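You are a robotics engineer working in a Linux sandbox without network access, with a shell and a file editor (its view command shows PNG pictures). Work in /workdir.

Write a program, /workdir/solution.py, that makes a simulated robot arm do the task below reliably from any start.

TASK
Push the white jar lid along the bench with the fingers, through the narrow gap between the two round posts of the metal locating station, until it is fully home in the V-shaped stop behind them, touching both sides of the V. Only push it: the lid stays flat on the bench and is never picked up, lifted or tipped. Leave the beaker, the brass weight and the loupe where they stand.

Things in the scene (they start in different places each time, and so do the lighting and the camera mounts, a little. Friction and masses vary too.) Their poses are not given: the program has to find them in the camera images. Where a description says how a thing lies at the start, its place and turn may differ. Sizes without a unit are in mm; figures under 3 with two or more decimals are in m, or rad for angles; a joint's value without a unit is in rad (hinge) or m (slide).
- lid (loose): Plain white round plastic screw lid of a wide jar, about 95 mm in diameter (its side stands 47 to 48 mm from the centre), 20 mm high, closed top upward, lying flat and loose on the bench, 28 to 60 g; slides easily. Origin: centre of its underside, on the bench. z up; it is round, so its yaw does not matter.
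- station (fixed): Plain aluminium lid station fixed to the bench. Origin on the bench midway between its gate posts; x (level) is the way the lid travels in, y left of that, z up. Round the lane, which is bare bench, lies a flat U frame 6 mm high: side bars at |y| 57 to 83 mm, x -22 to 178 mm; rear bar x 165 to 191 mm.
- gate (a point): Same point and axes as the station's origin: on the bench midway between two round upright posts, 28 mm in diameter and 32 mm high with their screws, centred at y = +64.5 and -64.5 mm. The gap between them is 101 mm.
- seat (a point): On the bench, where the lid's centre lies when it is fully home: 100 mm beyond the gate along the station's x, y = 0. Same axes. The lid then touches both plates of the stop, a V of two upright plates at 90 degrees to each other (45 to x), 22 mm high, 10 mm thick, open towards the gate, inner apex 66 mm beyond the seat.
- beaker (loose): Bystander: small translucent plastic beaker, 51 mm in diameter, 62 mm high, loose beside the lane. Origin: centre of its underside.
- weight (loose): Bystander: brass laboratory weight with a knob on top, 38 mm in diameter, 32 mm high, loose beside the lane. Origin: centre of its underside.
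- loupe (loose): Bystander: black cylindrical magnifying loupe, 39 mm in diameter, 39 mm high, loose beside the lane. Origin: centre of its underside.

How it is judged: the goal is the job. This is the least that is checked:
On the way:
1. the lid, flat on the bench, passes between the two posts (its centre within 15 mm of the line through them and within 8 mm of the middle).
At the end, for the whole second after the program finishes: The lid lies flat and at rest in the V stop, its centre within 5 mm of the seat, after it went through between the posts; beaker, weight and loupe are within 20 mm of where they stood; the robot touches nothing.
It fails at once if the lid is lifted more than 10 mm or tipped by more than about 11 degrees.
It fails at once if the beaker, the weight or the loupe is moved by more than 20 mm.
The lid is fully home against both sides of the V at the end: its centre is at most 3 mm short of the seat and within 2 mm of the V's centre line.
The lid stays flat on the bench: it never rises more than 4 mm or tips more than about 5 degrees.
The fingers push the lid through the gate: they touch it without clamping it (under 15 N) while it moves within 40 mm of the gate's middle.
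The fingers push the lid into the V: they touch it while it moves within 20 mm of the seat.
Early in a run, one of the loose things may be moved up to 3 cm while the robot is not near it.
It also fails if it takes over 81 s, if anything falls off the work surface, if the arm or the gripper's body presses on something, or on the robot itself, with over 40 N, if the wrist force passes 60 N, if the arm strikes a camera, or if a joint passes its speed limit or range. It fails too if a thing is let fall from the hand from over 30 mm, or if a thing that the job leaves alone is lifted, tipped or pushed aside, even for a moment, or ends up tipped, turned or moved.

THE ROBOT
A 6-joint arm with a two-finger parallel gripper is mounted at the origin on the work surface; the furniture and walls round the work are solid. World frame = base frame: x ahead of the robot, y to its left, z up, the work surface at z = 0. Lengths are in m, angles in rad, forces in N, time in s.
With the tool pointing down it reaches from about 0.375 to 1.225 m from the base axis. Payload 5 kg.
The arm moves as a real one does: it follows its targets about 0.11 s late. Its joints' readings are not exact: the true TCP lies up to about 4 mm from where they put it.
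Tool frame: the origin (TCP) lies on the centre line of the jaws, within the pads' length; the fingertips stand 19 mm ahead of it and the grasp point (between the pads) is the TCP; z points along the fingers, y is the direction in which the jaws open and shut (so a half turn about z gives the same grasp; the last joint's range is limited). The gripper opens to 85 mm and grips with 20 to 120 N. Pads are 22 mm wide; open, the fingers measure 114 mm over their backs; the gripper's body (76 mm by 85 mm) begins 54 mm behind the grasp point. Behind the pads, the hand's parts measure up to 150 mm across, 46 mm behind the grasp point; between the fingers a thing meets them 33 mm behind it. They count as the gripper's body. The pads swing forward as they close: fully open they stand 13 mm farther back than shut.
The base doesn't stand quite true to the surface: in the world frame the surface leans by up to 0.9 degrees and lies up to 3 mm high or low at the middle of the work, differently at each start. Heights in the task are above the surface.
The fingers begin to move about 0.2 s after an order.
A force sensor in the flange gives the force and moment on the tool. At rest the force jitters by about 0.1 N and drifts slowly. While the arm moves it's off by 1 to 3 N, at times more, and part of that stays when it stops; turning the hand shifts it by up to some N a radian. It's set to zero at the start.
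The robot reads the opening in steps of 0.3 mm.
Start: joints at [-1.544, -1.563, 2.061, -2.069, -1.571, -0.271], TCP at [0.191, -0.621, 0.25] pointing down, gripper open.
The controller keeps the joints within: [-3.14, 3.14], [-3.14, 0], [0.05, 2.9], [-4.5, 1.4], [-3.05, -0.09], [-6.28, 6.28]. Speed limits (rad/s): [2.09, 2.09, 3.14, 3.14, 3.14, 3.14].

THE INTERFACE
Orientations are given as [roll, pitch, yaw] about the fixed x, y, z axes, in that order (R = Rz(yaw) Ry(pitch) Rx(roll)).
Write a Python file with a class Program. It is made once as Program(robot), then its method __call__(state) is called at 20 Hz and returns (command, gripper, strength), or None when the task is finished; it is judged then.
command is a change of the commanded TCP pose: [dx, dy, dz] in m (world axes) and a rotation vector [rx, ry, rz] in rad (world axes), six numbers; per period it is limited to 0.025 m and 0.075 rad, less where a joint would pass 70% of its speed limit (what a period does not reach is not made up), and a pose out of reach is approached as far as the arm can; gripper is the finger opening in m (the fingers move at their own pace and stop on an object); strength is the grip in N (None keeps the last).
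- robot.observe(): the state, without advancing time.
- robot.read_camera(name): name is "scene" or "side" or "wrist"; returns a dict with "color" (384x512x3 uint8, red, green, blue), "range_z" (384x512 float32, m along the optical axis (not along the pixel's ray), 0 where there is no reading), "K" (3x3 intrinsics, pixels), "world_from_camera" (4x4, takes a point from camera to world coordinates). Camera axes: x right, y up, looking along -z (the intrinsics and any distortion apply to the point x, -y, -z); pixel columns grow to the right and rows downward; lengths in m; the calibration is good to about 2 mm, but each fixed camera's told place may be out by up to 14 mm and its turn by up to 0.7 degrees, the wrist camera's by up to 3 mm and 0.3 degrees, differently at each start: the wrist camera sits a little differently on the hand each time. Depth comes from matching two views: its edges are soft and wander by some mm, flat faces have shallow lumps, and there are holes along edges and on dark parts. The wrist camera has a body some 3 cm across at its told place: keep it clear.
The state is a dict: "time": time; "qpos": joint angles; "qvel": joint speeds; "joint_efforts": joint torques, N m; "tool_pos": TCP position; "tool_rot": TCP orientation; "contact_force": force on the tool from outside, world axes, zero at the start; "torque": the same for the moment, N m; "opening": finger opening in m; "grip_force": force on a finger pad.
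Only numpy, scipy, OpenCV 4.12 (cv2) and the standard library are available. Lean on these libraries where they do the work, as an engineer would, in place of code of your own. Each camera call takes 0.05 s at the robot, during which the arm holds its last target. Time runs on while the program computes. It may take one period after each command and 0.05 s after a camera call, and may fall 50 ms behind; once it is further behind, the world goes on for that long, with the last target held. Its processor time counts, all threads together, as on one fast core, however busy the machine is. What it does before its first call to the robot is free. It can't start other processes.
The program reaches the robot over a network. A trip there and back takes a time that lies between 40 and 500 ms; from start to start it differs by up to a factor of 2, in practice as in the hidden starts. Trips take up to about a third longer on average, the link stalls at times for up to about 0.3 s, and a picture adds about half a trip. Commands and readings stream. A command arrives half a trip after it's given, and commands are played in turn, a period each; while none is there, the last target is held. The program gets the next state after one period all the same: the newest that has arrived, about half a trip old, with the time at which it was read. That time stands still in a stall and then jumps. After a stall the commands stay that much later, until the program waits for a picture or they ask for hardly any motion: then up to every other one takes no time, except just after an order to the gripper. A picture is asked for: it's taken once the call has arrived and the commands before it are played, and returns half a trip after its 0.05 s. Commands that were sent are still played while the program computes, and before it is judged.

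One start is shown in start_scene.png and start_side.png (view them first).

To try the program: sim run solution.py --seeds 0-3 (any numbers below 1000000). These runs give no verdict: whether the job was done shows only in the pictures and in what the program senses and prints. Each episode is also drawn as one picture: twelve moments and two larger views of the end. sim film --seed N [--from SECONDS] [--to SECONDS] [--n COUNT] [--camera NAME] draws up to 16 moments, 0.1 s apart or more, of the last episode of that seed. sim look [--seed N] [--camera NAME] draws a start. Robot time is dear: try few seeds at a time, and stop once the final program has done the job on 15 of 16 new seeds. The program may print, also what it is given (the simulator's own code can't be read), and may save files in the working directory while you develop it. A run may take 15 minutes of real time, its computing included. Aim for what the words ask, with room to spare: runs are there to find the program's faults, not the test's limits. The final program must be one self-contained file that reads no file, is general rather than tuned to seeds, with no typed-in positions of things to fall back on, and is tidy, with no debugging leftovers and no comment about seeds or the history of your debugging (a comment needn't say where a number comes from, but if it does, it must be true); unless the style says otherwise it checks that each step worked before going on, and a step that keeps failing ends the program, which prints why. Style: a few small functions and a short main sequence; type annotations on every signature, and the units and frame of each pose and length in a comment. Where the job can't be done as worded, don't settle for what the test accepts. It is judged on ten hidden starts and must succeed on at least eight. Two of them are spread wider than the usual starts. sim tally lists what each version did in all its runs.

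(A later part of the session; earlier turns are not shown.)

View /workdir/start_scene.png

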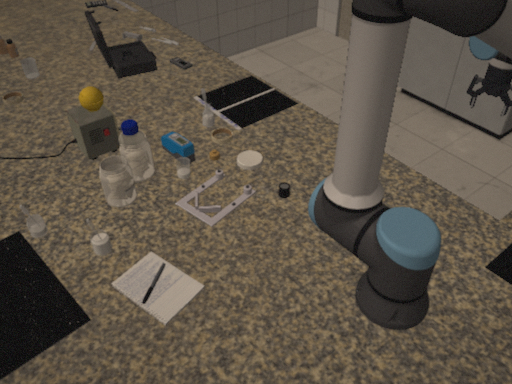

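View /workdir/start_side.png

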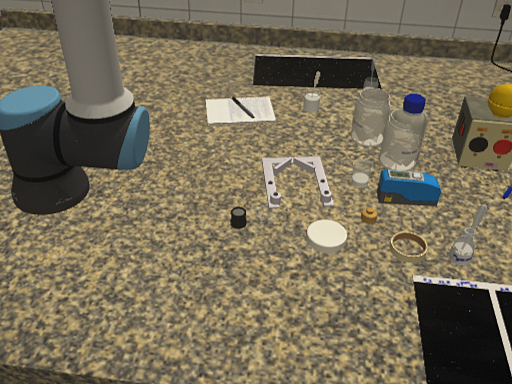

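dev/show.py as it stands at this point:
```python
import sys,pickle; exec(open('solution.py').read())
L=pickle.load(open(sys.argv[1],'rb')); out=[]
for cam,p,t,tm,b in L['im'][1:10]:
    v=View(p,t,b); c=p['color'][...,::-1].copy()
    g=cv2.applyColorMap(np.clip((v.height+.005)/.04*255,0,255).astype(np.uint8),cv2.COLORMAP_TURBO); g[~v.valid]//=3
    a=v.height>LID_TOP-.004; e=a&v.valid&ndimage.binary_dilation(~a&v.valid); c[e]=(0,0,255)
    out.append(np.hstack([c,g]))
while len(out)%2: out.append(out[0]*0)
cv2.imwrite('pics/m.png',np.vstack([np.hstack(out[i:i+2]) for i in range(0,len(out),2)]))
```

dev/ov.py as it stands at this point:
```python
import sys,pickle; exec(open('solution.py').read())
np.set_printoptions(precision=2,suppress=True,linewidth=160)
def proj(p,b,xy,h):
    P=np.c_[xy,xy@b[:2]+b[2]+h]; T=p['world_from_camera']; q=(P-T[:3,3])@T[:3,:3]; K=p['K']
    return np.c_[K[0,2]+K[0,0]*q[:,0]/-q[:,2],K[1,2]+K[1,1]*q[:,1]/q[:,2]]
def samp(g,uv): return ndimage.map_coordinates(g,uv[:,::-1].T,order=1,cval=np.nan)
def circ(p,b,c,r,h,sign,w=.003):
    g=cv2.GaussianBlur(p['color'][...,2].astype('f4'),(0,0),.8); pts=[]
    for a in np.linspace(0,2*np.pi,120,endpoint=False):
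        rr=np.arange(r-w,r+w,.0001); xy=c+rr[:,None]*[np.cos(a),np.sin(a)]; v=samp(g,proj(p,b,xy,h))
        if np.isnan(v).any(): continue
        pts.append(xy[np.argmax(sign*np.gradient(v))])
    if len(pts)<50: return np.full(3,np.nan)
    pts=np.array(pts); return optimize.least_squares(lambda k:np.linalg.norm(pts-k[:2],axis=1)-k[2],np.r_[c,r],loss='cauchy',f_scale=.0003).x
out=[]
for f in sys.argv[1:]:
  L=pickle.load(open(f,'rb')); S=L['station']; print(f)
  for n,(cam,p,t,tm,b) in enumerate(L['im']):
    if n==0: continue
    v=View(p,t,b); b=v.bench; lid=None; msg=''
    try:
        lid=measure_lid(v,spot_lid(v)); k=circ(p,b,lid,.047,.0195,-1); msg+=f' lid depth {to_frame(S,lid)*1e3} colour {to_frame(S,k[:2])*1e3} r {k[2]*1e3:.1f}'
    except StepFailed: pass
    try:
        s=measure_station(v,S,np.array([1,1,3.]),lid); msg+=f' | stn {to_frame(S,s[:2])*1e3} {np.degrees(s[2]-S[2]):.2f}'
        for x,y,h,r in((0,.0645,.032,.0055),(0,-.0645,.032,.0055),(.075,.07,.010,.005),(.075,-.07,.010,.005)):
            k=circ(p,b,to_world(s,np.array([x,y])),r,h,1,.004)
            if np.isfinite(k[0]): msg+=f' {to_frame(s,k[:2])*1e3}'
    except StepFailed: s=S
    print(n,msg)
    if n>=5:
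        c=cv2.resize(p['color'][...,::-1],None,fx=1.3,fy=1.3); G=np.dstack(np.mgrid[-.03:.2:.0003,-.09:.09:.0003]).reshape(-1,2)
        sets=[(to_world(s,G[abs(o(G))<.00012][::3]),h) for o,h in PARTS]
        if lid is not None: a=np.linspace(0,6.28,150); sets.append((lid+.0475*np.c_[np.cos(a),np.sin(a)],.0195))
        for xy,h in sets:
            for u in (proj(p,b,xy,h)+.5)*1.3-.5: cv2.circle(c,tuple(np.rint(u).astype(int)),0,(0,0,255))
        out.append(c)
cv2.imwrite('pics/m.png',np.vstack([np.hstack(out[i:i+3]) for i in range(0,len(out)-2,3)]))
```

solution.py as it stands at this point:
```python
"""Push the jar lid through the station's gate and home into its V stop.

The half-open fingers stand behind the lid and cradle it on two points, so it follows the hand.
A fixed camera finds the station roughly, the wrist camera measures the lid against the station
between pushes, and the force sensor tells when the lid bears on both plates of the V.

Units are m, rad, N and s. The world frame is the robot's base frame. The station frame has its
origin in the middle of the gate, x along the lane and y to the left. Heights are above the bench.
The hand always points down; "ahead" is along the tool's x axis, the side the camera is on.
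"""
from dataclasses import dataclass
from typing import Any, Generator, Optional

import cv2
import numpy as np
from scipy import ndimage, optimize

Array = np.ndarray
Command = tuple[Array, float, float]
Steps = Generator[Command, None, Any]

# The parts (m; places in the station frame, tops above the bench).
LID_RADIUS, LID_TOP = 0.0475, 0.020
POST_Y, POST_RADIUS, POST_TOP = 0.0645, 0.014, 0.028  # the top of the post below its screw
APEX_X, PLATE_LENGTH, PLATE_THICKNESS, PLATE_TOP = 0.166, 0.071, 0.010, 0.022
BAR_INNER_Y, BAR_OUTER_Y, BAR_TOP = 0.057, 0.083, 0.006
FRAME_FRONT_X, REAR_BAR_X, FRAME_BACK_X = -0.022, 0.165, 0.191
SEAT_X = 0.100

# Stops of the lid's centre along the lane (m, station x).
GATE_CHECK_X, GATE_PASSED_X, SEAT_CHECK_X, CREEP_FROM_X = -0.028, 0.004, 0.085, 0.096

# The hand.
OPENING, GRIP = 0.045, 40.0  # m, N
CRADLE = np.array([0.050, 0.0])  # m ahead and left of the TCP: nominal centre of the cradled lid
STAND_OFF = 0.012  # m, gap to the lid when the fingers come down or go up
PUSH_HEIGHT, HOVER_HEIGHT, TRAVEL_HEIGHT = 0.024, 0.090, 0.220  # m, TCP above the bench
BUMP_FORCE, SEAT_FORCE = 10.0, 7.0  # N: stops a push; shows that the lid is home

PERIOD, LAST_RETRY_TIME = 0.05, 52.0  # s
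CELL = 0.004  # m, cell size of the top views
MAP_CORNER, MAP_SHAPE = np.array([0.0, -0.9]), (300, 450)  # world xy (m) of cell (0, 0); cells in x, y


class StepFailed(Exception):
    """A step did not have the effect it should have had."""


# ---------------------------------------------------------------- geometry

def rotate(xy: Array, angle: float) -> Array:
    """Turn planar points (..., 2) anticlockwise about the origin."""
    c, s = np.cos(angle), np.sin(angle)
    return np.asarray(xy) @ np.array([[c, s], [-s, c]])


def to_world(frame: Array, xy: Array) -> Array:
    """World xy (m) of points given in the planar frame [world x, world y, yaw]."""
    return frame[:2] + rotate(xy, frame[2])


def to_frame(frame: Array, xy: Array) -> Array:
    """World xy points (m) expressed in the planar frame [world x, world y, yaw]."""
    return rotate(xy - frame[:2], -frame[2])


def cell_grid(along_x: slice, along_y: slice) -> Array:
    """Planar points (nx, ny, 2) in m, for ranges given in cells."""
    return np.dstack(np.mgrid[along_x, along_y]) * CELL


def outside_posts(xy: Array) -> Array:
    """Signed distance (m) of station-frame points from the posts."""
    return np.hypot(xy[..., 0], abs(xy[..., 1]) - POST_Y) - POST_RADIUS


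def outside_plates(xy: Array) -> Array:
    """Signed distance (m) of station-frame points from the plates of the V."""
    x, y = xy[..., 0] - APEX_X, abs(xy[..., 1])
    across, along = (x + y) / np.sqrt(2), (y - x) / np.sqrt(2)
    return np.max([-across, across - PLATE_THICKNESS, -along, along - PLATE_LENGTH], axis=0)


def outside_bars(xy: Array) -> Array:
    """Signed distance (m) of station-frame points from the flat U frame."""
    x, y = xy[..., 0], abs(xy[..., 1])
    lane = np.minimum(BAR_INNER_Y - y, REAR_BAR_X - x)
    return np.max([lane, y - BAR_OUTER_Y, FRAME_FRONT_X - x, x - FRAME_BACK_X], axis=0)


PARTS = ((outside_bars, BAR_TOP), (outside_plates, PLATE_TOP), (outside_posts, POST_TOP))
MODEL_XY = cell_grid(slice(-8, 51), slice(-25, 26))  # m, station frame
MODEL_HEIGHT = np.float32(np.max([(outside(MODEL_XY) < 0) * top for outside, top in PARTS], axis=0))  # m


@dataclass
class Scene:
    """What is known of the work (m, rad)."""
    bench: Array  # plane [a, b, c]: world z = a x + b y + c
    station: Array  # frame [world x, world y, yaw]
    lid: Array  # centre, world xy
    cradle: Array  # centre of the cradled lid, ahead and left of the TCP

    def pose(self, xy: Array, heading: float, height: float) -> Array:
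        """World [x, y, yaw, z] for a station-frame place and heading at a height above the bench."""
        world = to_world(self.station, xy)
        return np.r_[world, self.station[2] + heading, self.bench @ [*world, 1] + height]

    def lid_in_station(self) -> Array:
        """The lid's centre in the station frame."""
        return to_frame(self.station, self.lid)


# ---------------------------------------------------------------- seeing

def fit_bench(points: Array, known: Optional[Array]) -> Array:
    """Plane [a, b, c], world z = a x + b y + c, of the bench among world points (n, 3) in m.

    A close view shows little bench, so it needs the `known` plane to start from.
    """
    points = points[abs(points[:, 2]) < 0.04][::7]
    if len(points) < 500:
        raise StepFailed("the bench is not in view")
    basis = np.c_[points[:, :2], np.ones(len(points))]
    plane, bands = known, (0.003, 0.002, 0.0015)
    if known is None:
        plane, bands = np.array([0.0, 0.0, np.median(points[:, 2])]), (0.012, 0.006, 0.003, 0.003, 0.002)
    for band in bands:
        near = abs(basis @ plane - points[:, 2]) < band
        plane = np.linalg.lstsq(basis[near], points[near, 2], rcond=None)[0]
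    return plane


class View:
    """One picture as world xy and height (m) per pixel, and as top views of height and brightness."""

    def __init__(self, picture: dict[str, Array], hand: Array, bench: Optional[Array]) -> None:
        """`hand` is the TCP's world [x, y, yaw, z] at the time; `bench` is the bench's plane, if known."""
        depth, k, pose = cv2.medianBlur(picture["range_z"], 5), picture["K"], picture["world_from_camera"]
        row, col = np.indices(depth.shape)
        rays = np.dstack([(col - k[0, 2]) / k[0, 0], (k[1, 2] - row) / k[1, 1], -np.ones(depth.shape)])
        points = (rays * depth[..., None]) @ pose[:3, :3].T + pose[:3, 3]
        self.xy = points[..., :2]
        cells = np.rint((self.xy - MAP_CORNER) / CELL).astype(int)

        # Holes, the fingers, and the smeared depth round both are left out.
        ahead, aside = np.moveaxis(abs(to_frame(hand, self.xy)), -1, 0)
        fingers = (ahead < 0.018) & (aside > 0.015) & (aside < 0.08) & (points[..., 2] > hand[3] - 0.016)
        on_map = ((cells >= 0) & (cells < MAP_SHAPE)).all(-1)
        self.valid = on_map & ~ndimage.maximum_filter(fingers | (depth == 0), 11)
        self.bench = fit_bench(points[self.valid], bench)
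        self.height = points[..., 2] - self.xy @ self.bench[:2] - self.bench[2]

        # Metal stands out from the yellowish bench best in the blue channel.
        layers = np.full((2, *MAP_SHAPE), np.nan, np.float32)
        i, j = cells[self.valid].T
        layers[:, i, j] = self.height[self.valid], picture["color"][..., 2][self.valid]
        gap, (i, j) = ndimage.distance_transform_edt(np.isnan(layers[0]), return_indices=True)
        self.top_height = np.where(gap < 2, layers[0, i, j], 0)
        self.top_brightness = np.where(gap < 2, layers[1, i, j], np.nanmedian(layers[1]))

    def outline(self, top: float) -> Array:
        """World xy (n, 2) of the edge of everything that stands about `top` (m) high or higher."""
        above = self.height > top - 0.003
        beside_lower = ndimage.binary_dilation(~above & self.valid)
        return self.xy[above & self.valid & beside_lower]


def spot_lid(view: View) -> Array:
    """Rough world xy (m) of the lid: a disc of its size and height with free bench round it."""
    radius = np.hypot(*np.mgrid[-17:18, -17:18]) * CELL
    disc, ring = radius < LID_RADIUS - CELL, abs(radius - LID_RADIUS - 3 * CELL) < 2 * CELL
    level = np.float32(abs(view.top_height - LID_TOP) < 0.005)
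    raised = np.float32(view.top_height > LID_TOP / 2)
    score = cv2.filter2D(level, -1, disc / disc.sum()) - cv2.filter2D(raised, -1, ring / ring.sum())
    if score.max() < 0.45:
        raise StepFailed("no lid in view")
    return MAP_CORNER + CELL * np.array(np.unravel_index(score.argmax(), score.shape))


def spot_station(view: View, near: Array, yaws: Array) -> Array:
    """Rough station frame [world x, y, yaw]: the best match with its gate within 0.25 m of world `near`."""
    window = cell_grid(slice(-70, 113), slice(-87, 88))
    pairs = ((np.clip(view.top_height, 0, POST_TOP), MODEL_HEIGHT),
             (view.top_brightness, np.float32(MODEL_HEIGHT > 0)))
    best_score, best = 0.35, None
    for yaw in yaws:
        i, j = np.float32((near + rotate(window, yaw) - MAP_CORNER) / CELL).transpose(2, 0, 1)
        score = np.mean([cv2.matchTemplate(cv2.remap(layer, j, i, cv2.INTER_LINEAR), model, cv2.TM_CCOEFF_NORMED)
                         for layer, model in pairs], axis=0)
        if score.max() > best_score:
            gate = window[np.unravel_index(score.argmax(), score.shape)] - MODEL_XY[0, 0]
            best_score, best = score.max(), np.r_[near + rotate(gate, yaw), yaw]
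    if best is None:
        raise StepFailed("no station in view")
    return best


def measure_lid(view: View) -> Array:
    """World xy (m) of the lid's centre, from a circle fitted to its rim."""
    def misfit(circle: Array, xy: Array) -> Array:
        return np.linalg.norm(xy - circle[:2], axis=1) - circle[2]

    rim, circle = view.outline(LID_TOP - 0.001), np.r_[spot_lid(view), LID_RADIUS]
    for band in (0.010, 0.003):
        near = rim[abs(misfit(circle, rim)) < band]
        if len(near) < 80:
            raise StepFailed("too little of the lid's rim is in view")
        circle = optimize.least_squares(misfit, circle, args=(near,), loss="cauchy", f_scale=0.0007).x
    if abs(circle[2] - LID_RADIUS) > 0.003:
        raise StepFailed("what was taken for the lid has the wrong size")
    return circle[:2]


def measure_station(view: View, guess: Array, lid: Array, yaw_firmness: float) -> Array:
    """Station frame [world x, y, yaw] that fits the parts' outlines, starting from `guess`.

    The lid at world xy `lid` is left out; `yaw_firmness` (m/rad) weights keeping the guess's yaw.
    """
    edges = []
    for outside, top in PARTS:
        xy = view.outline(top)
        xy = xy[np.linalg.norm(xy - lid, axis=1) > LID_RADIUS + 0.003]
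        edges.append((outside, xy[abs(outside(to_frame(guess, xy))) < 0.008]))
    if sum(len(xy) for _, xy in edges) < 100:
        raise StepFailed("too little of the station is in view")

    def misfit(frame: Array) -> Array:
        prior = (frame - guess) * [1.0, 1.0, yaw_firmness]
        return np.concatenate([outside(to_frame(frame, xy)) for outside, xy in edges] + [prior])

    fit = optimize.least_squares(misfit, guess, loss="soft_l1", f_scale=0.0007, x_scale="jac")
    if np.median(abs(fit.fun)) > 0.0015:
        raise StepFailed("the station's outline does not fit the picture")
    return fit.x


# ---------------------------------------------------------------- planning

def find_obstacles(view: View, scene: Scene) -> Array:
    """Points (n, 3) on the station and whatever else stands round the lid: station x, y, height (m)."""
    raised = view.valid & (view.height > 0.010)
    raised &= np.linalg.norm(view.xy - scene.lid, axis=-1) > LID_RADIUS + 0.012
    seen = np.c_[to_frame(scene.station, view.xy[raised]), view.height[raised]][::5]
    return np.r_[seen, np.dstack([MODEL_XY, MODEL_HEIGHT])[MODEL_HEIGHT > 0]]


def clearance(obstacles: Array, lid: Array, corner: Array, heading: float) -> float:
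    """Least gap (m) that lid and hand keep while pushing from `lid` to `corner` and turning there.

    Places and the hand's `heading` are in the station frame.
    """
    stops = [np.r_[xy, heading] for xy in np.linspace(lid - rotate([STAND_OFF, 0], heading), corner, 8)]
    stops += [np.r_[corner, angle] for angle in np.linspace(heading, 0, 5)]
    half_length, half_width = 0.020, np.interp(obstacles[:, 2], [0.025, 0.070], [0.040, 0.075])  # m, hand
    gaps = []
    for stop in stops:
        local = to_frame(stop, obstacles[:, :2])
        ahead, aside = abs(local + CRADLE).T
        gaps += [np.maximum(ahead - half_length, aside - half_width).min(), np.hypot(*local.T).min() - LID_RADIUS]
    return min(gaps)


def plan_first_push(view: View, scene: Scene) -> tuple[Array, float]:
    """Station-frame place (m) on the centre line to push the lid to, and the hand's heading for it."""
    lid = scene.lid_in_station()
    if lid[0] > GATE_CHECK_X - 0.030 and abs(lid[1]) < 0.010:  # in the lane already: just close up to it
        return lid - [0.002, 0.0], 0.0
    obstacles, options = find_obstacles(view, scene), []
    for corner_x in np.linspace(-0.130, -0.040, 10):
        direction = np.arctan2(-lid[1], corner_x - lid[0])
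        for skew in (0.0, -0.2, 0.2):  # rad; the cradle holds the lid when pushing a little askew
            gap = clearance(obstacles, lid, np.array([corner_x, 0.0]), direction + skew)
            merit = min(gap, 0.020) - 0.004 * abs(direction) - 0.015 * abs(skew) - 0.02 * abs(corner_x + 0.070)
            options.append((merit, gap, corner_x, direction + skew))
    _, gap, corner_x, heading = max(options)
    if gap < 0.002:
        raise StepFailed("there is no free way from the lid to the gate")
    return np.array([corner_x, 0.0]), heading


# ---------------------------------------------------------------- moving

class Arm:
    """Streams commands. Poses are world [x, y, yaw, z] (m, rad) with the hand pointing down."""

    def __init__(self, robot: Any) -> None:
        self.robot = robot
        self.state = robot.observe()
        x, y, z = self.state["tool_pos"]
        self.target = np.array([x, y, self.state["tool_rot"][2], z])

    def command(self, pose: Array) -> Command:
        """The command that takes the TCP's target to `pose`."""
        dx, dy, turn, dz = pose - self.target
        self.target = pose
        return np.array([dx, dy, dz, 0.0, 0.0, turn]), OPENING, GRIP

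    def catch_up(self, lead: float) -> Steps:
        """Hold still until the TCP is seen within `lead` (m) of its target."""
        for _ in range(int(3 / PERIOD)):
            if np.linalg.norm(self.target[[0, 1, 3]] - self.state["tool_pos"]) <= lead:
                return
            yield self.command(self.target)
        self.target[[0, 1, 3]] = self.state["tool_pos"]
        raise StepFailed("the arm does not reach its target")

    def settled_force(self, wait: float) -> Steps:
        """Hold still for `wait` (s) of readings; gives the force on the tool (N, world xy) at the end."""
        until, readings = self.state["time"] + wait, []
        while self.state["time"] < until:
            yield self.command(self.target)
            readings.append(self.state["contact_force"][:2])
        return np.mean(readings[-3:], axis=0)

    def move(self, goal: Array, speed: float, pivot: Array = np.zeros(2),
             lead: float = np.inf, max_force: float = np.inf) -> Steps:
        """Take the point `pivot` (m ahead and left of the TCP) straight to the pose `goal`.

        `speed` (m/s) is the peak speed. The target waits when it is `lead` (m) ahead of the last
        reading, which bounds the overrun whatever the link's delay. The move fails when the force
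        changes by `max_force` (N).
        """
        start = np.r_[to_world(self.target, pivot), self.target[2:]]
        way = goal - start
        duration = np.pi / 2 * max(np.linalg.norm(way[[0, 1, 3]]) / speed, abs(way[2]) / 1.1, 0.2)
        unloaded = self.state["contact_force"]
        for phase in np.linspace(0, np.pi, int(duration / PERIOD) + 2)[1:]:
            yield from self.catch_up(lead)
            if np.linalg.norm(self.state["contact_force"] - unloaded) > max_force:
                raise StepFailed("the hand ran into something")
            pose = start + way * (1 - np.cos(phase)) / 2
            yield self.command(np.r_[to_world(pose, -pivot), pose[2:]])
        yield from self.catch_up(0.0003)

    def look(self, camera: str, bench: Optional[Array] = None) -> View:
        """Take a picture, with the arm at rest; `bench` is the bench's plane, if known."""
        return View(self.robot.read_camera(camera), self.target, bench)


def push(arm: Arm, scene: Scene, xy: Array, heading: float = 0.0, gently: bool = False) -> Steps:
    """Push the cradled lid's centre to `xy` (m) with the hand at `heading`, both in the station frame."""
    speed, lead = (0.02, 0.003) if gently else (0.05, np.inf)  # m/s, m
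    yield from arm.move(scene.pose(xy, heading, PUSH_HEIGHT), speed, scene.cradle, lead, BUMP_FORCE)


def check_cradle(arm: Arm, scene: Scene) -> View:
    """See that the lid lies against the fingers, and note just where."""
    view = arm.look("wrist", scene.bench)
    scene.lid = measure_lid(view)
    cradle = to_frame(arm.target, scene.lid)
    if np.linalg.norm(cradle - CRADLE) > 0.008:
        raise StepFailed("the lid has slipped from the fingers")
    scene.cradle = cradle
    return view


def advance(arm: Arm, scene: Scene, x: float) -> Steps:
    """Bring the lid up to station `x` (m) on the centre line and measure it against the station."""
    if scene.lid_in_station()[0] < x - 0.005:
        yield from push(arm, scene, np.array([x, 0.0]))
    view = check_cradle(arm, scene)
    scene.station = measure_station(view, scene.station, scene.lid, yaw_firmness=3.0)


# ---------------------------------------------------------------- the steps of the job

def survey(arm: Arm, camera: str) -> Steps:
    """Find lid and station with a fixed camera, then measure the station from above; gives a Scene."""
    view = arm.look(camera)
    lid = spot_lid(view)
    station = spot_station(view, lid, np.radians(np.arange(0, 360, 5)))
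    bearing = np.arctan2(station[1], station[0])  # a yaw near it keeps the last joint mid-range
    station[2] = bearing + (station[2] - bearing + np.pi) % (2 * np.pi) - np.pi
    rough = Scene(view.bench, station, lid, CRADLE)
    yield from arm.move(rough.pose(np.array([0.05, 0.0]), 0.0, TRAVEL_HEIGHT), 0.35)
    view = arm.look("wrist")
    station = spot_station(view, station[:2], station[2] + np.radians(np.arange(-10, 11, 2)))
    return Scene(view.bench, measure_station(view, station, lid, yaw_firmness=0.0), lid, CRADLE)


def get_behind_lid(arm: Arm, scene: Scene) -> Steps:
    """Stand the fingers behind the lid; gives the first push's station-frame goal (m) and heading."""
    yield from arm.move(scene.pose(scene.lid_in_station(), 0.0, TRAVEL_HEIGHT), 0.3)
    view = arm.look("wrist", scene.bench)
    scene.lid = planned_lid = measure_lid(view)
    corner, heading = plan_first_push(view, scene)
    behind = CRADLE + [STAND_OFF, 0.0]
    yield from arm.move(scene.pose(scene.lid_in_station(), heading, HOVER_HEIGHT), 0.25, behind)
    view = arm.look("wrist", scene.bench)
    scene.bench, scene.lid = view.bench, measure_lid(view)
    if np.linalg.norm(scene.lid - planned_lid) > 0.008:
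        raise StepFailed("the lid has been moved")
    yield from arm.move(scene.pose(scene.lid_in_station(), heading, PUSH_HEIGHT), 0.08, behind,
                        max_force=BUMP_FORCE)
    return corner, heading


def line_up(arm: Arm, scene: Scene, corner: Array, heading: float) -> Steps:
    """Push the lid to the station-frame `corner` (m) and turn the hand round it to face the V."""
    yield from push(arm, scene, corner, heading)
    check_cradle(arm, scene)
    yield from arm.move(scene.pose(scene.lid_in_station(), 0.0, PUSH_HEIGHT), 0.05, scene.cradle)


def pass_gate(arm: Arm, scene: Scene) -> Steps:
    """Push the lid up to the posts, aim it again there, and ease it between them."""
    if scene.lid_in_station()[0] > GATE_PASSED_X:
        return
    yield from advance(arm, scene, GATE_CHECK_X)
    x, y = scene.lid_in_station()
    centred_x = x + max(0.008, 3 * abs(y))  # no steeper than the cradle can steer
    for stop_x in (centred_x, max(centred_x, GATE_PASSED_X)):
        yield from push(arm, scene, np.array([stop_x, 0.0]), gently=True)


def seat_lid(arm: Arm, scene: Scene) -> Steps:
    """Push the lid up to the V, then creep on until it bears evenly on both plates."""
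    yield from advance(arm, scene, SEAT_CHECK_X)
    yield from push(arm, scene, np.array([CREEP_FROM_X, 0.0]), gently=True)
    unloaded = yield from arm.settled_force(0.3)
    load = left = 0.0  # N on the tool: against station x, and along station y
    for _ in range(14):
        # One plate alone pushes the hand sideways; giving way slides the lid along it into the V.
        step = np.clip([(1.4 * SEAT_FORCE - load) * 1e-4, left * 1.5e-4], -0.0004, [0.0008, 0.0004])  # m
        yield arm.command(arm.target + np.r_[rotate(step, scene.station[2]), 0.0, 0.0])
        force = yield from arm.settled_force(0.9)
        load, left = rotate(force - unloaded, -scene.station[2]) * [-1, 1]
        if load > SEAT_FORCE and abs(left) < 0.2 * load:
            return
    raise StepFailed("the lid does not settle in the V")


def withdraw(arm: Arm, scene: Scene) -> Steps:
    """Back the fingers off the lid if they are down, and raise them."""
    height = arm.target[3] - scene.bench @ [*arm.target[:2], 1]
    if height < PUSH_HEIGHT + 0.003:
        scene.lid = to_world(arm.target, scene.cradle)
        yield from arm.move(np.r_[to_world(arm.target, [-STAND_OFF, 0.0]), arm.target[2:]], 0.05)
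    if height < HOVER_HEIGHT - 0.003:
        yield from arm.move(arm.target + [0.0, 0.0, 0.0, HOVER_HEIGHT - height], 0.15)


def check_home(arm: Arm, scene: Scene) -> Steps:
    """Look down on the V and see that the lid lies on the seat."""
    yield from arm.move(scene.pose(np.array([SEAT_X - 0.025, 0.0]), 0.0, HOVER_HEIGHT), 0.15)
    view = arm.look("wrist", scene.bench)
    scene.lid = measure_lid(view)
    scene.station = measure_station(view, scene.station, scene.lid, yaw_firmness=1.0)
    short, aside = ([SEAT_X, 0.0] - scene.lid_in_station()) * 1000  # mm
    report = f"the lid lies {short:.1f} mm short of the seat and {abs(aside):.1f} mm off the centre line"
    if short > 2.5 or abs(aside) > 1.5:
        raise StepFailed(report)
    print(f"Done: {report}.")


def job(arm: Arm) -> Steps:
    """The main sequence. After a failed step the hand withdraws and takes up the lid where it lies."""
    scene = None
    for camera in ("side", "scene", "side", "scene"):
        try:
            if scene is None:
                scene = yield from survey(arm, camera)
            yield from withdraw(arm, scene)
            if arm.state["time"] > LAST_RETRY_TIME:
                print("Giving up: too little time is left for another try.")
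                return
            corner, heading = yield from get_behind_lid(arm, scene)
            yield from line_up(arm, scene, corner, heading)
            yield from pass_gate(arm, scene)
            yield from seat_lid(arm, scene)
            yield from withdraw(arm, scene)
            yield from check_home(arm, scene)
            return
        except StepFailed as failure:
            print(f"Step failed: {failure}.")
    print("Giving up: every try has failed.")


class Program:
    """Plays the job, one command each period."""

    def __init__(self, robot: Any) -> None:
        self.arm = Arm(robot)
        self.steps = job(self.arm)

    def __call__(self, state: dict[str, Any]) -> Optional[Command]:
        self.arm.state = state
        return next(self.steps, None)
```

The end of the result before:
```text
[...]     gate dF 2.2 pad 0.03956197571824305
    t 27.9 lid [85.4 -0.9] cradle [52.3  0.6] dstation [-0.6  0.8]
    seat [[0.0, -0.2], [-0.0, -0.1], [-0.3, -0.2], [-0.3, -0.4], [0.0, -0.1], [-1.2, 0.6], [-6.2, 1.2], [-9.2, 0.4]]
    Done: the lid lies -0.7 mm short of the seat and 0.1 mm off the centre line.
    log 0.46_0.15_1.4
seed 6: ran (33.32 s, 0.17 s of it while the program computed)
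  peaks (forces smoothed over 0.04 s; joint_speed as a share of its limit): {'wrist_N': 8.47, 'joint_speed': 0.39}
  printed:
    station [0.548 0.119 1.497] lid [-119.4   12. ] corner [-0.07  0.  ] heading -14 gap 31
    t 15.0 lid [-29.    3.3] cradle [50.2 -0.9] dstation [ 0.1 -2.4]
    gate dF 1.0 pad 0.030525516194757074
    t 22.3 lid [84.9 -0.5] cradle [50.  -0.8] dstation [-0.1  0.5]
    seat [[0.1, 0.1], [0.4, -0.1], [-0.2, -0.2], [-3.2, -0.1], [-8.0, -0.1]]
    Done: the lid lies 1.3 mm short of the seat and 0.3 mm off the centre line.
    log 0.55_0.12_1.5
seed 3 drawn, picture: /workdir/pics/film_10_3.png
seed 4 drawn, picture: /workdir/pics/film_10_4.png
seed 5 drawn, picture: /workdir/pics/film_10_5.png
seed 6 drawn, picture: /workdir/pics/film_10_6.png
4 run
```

```bash
cd /workdir; python3 dev/show.py data/r_0.46_0.15_1.4.pkl; cp pics/m.png pics/a.png; sed -i 's/measure_lid(v,spot_lid(v))/measure_lid(v)/; s/measure_station(v,S,np.array(\[1,1,3.\]),lid)/measure_station(v,S,lid if lid is not None else np.zeros(2),3.)/' dev/ov.py; python3 dev/ov.py data/r_0.46_0.15_1.4.pkl data/r_0.55_0.12_1.5.pkl
```

View /workdir/pics/a.png

View /workdir/pics/film_10_5.png

```text
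data/r_0.46_0.15_1.4.pkl
1  lid depth [-164.43  -10.59] colour [-164.69  -10.3 ] r 46.7 | stn [0.72 0.82] 0.00 [ 0.73 64.04] [  0.67 -63.79] [75.35 69.67] [ 75.24 -69.09]
2  lid depth [-164.7   -13.03] colour [-165.05  -12.76] r 46.5
3  lid depth [-164.74  -13.16] colour [-164.97  -12.86] r 46.5
4  lid depth [-165.7   -14.21] colour [-165.9   -14.06] r 46.2
5  lid depth [-66.9    1.31] colour [-66.95   1.38] r 46.1
6  lid depth [-27.21   1.36] colour [-27.32   1.49] r 46.0 | stn [ 0.63 -1.63] 0.00 [-0.41 63.36] [ -0.52 -62.93]
7  lid depth [85.45 -1.65] colour [85.42 -1.51] r 46.0 | stn [-0.   -0.72] -0.00 [-3.62 62.58] [ -8.14 -64.44] [75.76 69.08] [ 75.64 -69.01]
8  lid depth [100.7   -0.06] colour [100.64   0.06] r 46.2 | stn [0.   0.01] -0.00 [-1.61 61.43] [  2.23 -64.75] [76.09 69.31] [ 75.93 -69.07]
data/r_0.55_0.12_1.5.pkl
1  lid depth [-119.9   14.9] colour [-119.83   14.25] r 46.7 | stn [0.24 1.12] 0.01 [ 0.42 63.86] [  0.52 -64.47] [75.21 69.86] [ 75.23 -69.55]
2  lid depth [-119.19   12.94] colour [-119.5    13.19] r 46.6 | stn [ 1.11 -0.13] -0.01 [-0.54 64.04] [ -0.51 -64.29]
3  lid depth [-120.01   11.72] colour [-119.99   11.83] r 46.4
4  lid depth [-69.2   -1.02] colour [-69.12  -0.94] r 46.3 | stn [ 0.58 -1.38] -0.00
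5  lid depth [-28.59   1.99] colour [-28.6    2.07] r 46.3 | stn [ 0.37 -1.41] 0.01 [-0.16 63.57]
6  lid depth [85.21 -1.21] colour [85.32 -1.18] r 46.3 | stn [ 0.29 -0.74] 0.00 [75.07 69.33] [ 75.06 -69.27]
7  lid depth [98.69 -0.26] colour [98.63 -0.18] r 46.4 | stn [-0.01  0.02] -0.00 [-1.09 65.02] [ -0.17 -64.77] [75.48 69.56] [ 75.49 -69.48]
```

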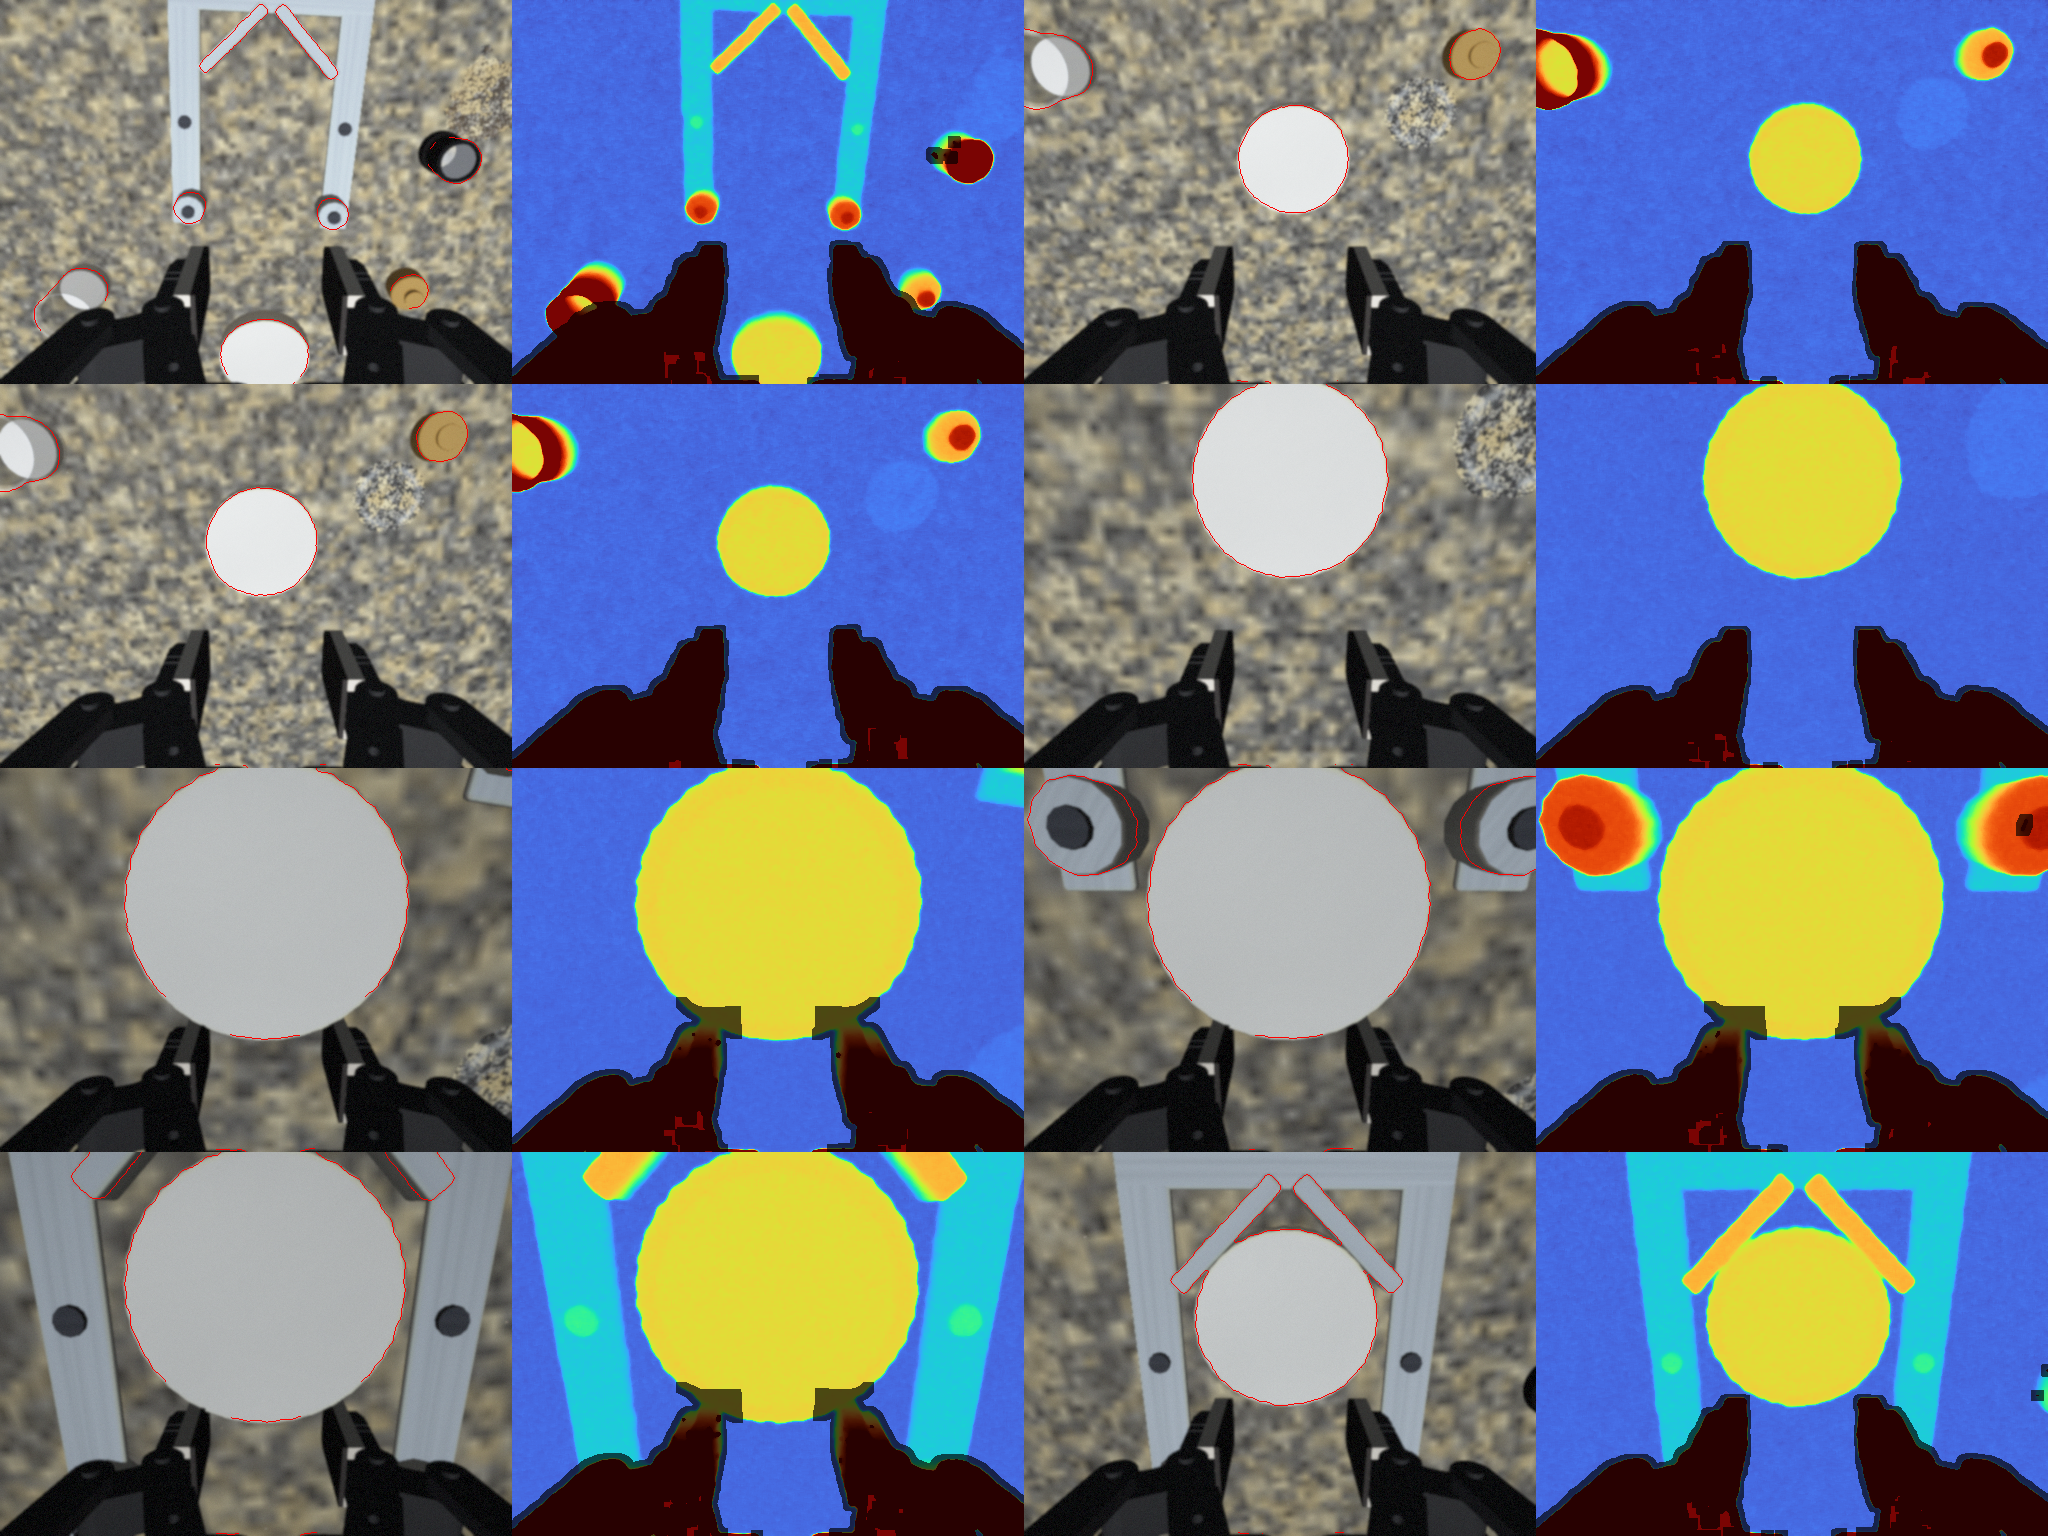

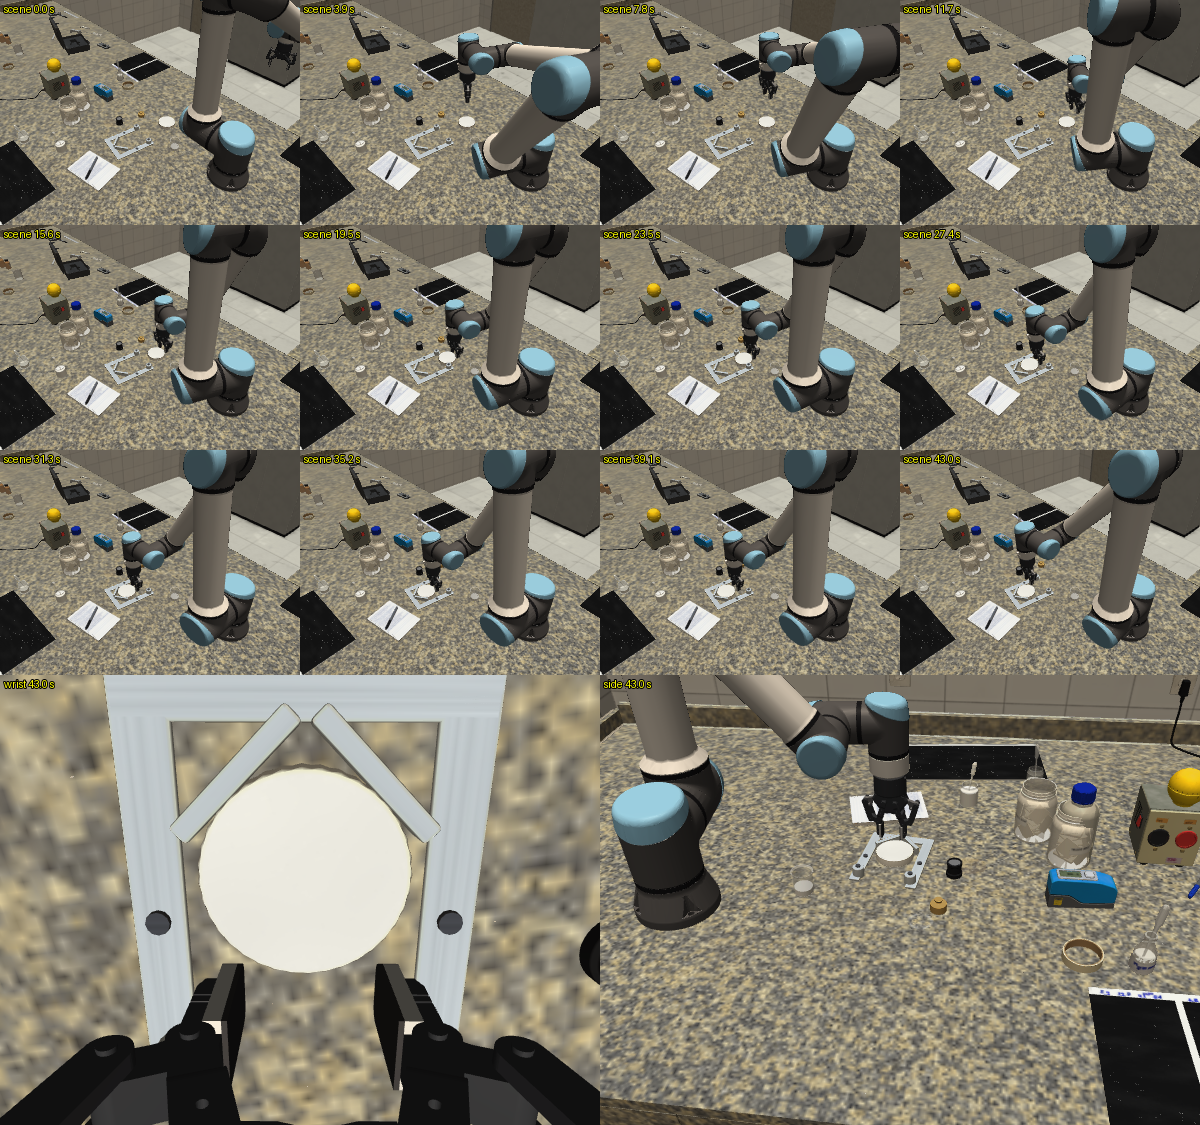

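```bash
cd /workdir; cat > dev/t2.py <<'E'
import glob,pickle; exec(open('solution.py').read())
for f in sorted(glob.glob('data/r_*')):
    L=pickle.load(open(f,'rb'))
    if len(L['im'][0])<5: continue
    cam,p,t,tm,b=L['im'][2]; v=View(p,t,b); sc=Scene(b,L['station'],measure_lid(v),CRADLE); o=find_obstacles(v,sc); l=sc.lid_in_station()
    n=o[(abs(o[:,1]-l[1])<.08)&(o[:,0]<l[0])]; print(f,len(n),n[:3].round(3).tolist())
    c=View(L['im'][0][1],L['im'][0][2],None); l0=spot_lid(c); s0=spot_station(c,l0,np.radians(np.arange(0,360,5))); print('   coarse lid',(to_frame(s0,l0)*1e3).round(),(l*1e3).round(), (s0-L['station']).round(3))
E
python3 dev/t2.py
python3 - <<'E'
s=open('/workdir/solution.py').read()
a=s.index("        # Holes, the fingers"); b=s.index("        self.bench = fit_bench")
s=s[:a]+'''        # Holes, the gripper, and the smeared depth round both are left out.
        ahead, aside = np.moveaxis(abs(to_frame(hand, self.xy)), -1, 0)
        above_tcp = points[..., 2] - hand[3]
        hidden = (depth == 0) | ((ahead < 0.018) & (aside > 0.015) & (aside < 0.08) & (above_tcp > -0.016))
        hidden |= (ahead < 0.05) & (aside < 0.09) & (above_tcp > 0.015)
        hidden[-5:] = True  # the gripper's body borders on the wrist picture's lower edge
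        on_map = ((cells >= 0) & (cells < MAP_SHAPE)).all(-1)
        self.valid = on_map & ~ndimage.maximum_filter(hidden, 11)
'''+s[b:]
s=s.replace("raised = view.valid & (view.height > 0.010)\n","raised = ndimage.binary_opening(view.valid & (view.height > 0.010), iterations=2)\n")
a=s.index("def job(")
s=s[:a]+'''def job(arm: Arm) -> Steps:
    """The main sequence. After a failed step the hand withdraws and starts again where the lid lies."""
    scene = None
    for camera in ("side", "scene", "side", "scene"):
        try:
            if scene is None:
                scene = yield from survey(arm, camera)
            corner, heading = yield from get_behind_lid(arm, scene)
            yield from line_up(arm, scene, corner, heading)
            yield from pass_gate(arm, scene)
            yield from seat_lid(arm, scene)
            yield from withdraw(arm, scene)
            yield from check_home(arm, scene)
            return
        except StepFailed as failure:
            print(f"Step failed: {failure}.")
        if scene is not None:
            yield from withdraw(arm, scene)
        if arm.state["time"] > LAST_RETRY_TIME:
            raise StepFailed("too little time is left for another try")
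    raise StepFailed("every try has failed")


class Program:
    """Plays the job, one command each period."""

    def __init__(self, robot: Any) -> None:
        self.arm = Arm(robot)
        self.steps = job(self.arm)

    def __call__(self, state: dict[str, Any]) -> Optional[Command]:
        self.arm.state = state
        try:
            return next(self.steps, None)
        except StepFailed as failure:
            print(f"Giving up: {failure}.")
            return None
'''
open('/workdir/solution.py','w').write(s)
E
echo after; python3 dev/t2.py | grep -v coarse
cat > dev/t3.py <<'E'
exec(open('solution.py').read())
import time
base=np.dstack([MODEL_XY,MODEL_HEIGHT])[MODEL_HEIGHT>0]
a=np.linspace(0,6.28,40)
for by in ((-.09,.135),(-.06,.17)):
  find_obstacles=lambda v,s: np.r_[base,np.c_[by[0]+.0255*np.cos(a),by[1]+.0255*np.sin(a),a*0+.062]]
  for l in ((-.17,.07),(-.13,.07),(-.10,.05),(-.085,.04),(-.08,.02),(-.075,.06),(-.065,.0),(-.05,.015),(-.2,-.08)):
    sc=Scene(np.zeros(3),np.zeros(3),np.array(l),CRADLE); t=time.time()
    try: c,h=plan_first_push(None,sc); print(by,l,c,round(np.degrees(h)),round(np.degrees(np.arctan2(-l[1],c[0]-l[0]))),round(1e3*clearance(find_obstacles(0,0),sc.lid,c,h)),round(time.time()-t,2))
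    except StepFailed as e: print(by,l,e)
E
python3 dev/t3.py
```

```text
data/r_0.46_0.15_1.4.pkl 6 [[-0.39, 0.038, 0.026], [-0.405, 0.035, 0.011], [-0.218, 0.016, 0.202]]
   coarse lid [-164.   -0.] [-165.  -13.] [-0.001  0.     0.044]
data/r_0.49_0.03_1.8.pkl 0 []
   coarse lid [-156.   -8.] [-153.   -9.] [ 0.007  0.003 -0.007]
data/r_0.49_0.14_1.6.pkl 0 []
   coarse lid [-164.    4.] [-163.   -8.] [0.016 0.004 0.04 ]
data/r_0.55_0.12_1.5.pkl 0 []
   coarse lid [-116.   12.] [-119.   13.] [ 0.013  0.016 -0.012]
data/r_0.56_0.07_1.3.pkl 0 []
   coarse lid [-140.  -16.] [-138.  -12.] [-0.004 -0.005 -0.012]
data/r_0.60_0.01_1.3.pkl 0 []
   coarse lid [-140.   20.] [-138.   22.] [ 0.012  0.016 -0.015]
after
data/r_0.46_0.15_1.4.pkl 0 []
data/r_0.49_0.03_1.8.pkl 0 []
data/r_0.49_0.14_1.6.pkl 0 []
data/r_0.55_0.12_1.5.pkl 0 []
data/r_0.56_0.07_1.3.pkl 0 []
data/r_0.60_0.01_1.3.pkl 0 []
(-0.09, 0.135) (-0.17, 0.07) [-0.1  0. ] -34 -45 15 0.02
(-0.09, 0.135) (-0.13, 0.07) there is no free way from the lid to the gate
(-0.09, 0.135) (-0.1, 0.05) there is no free way from the lid to the gate
(-0.09, 0.135) (-0.085, 0.04) there is no free way from the lid to the gate
(-0.09, 0.135) (-0.08, 0.02) [-0.04  0.  ] -15 -27 14 0.01
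(-0.09, 0.135) (-0.075, 0.06) there is no free way from the lid to the gate
(-0.09, 0.135) (-0.065, 0.0) [-0.06  0.  ] 0 0 25 0.01
(-0.09, 0.135) (-0.05, 0.015) [-0.04  0.  ] -56 -56 3 0.02
(-0.09, 0.135) (-0.2, -0.08) [-0.07  0.  ] 32 32 31 0.02
(-0.06, 0.17) (-0.17, 0.07) [-0.07  0.  ] -35 -35 31 0.02
(-0.06, 0.17) (-0.13, 0.07) [-0.06  0.  ] -45 -45 23 0.02
(-0.06, 0.17) (-0.1, 0.05) [-0.06  0.  ] -40 -51 22 0.02
(-0.06, 0.17) (-0.085, 0.04) [-0.08  0.  ] -83 -83 18 0.02
(-0.06, 0.17) (-0.08, 0.02) [-0.06  0.  ] -45 -45 23 0.02
(-0.06, 0.17) (-0.075, 0.06) [-0.08  0.  ] -95 -95 3 0.02
(-0.06, 0.17) (-0.065, 0.0) [-0.06  0.  ] 0 0 25 0.02
(-0.06, 0.17) (-0.05, 0.015) [-0.04  0.  ] -56 -56 3 0.01
(-0.06, 0.17) (-0.2, -0.08) [-0.07  0.  ] 32 32 31 0.01
```

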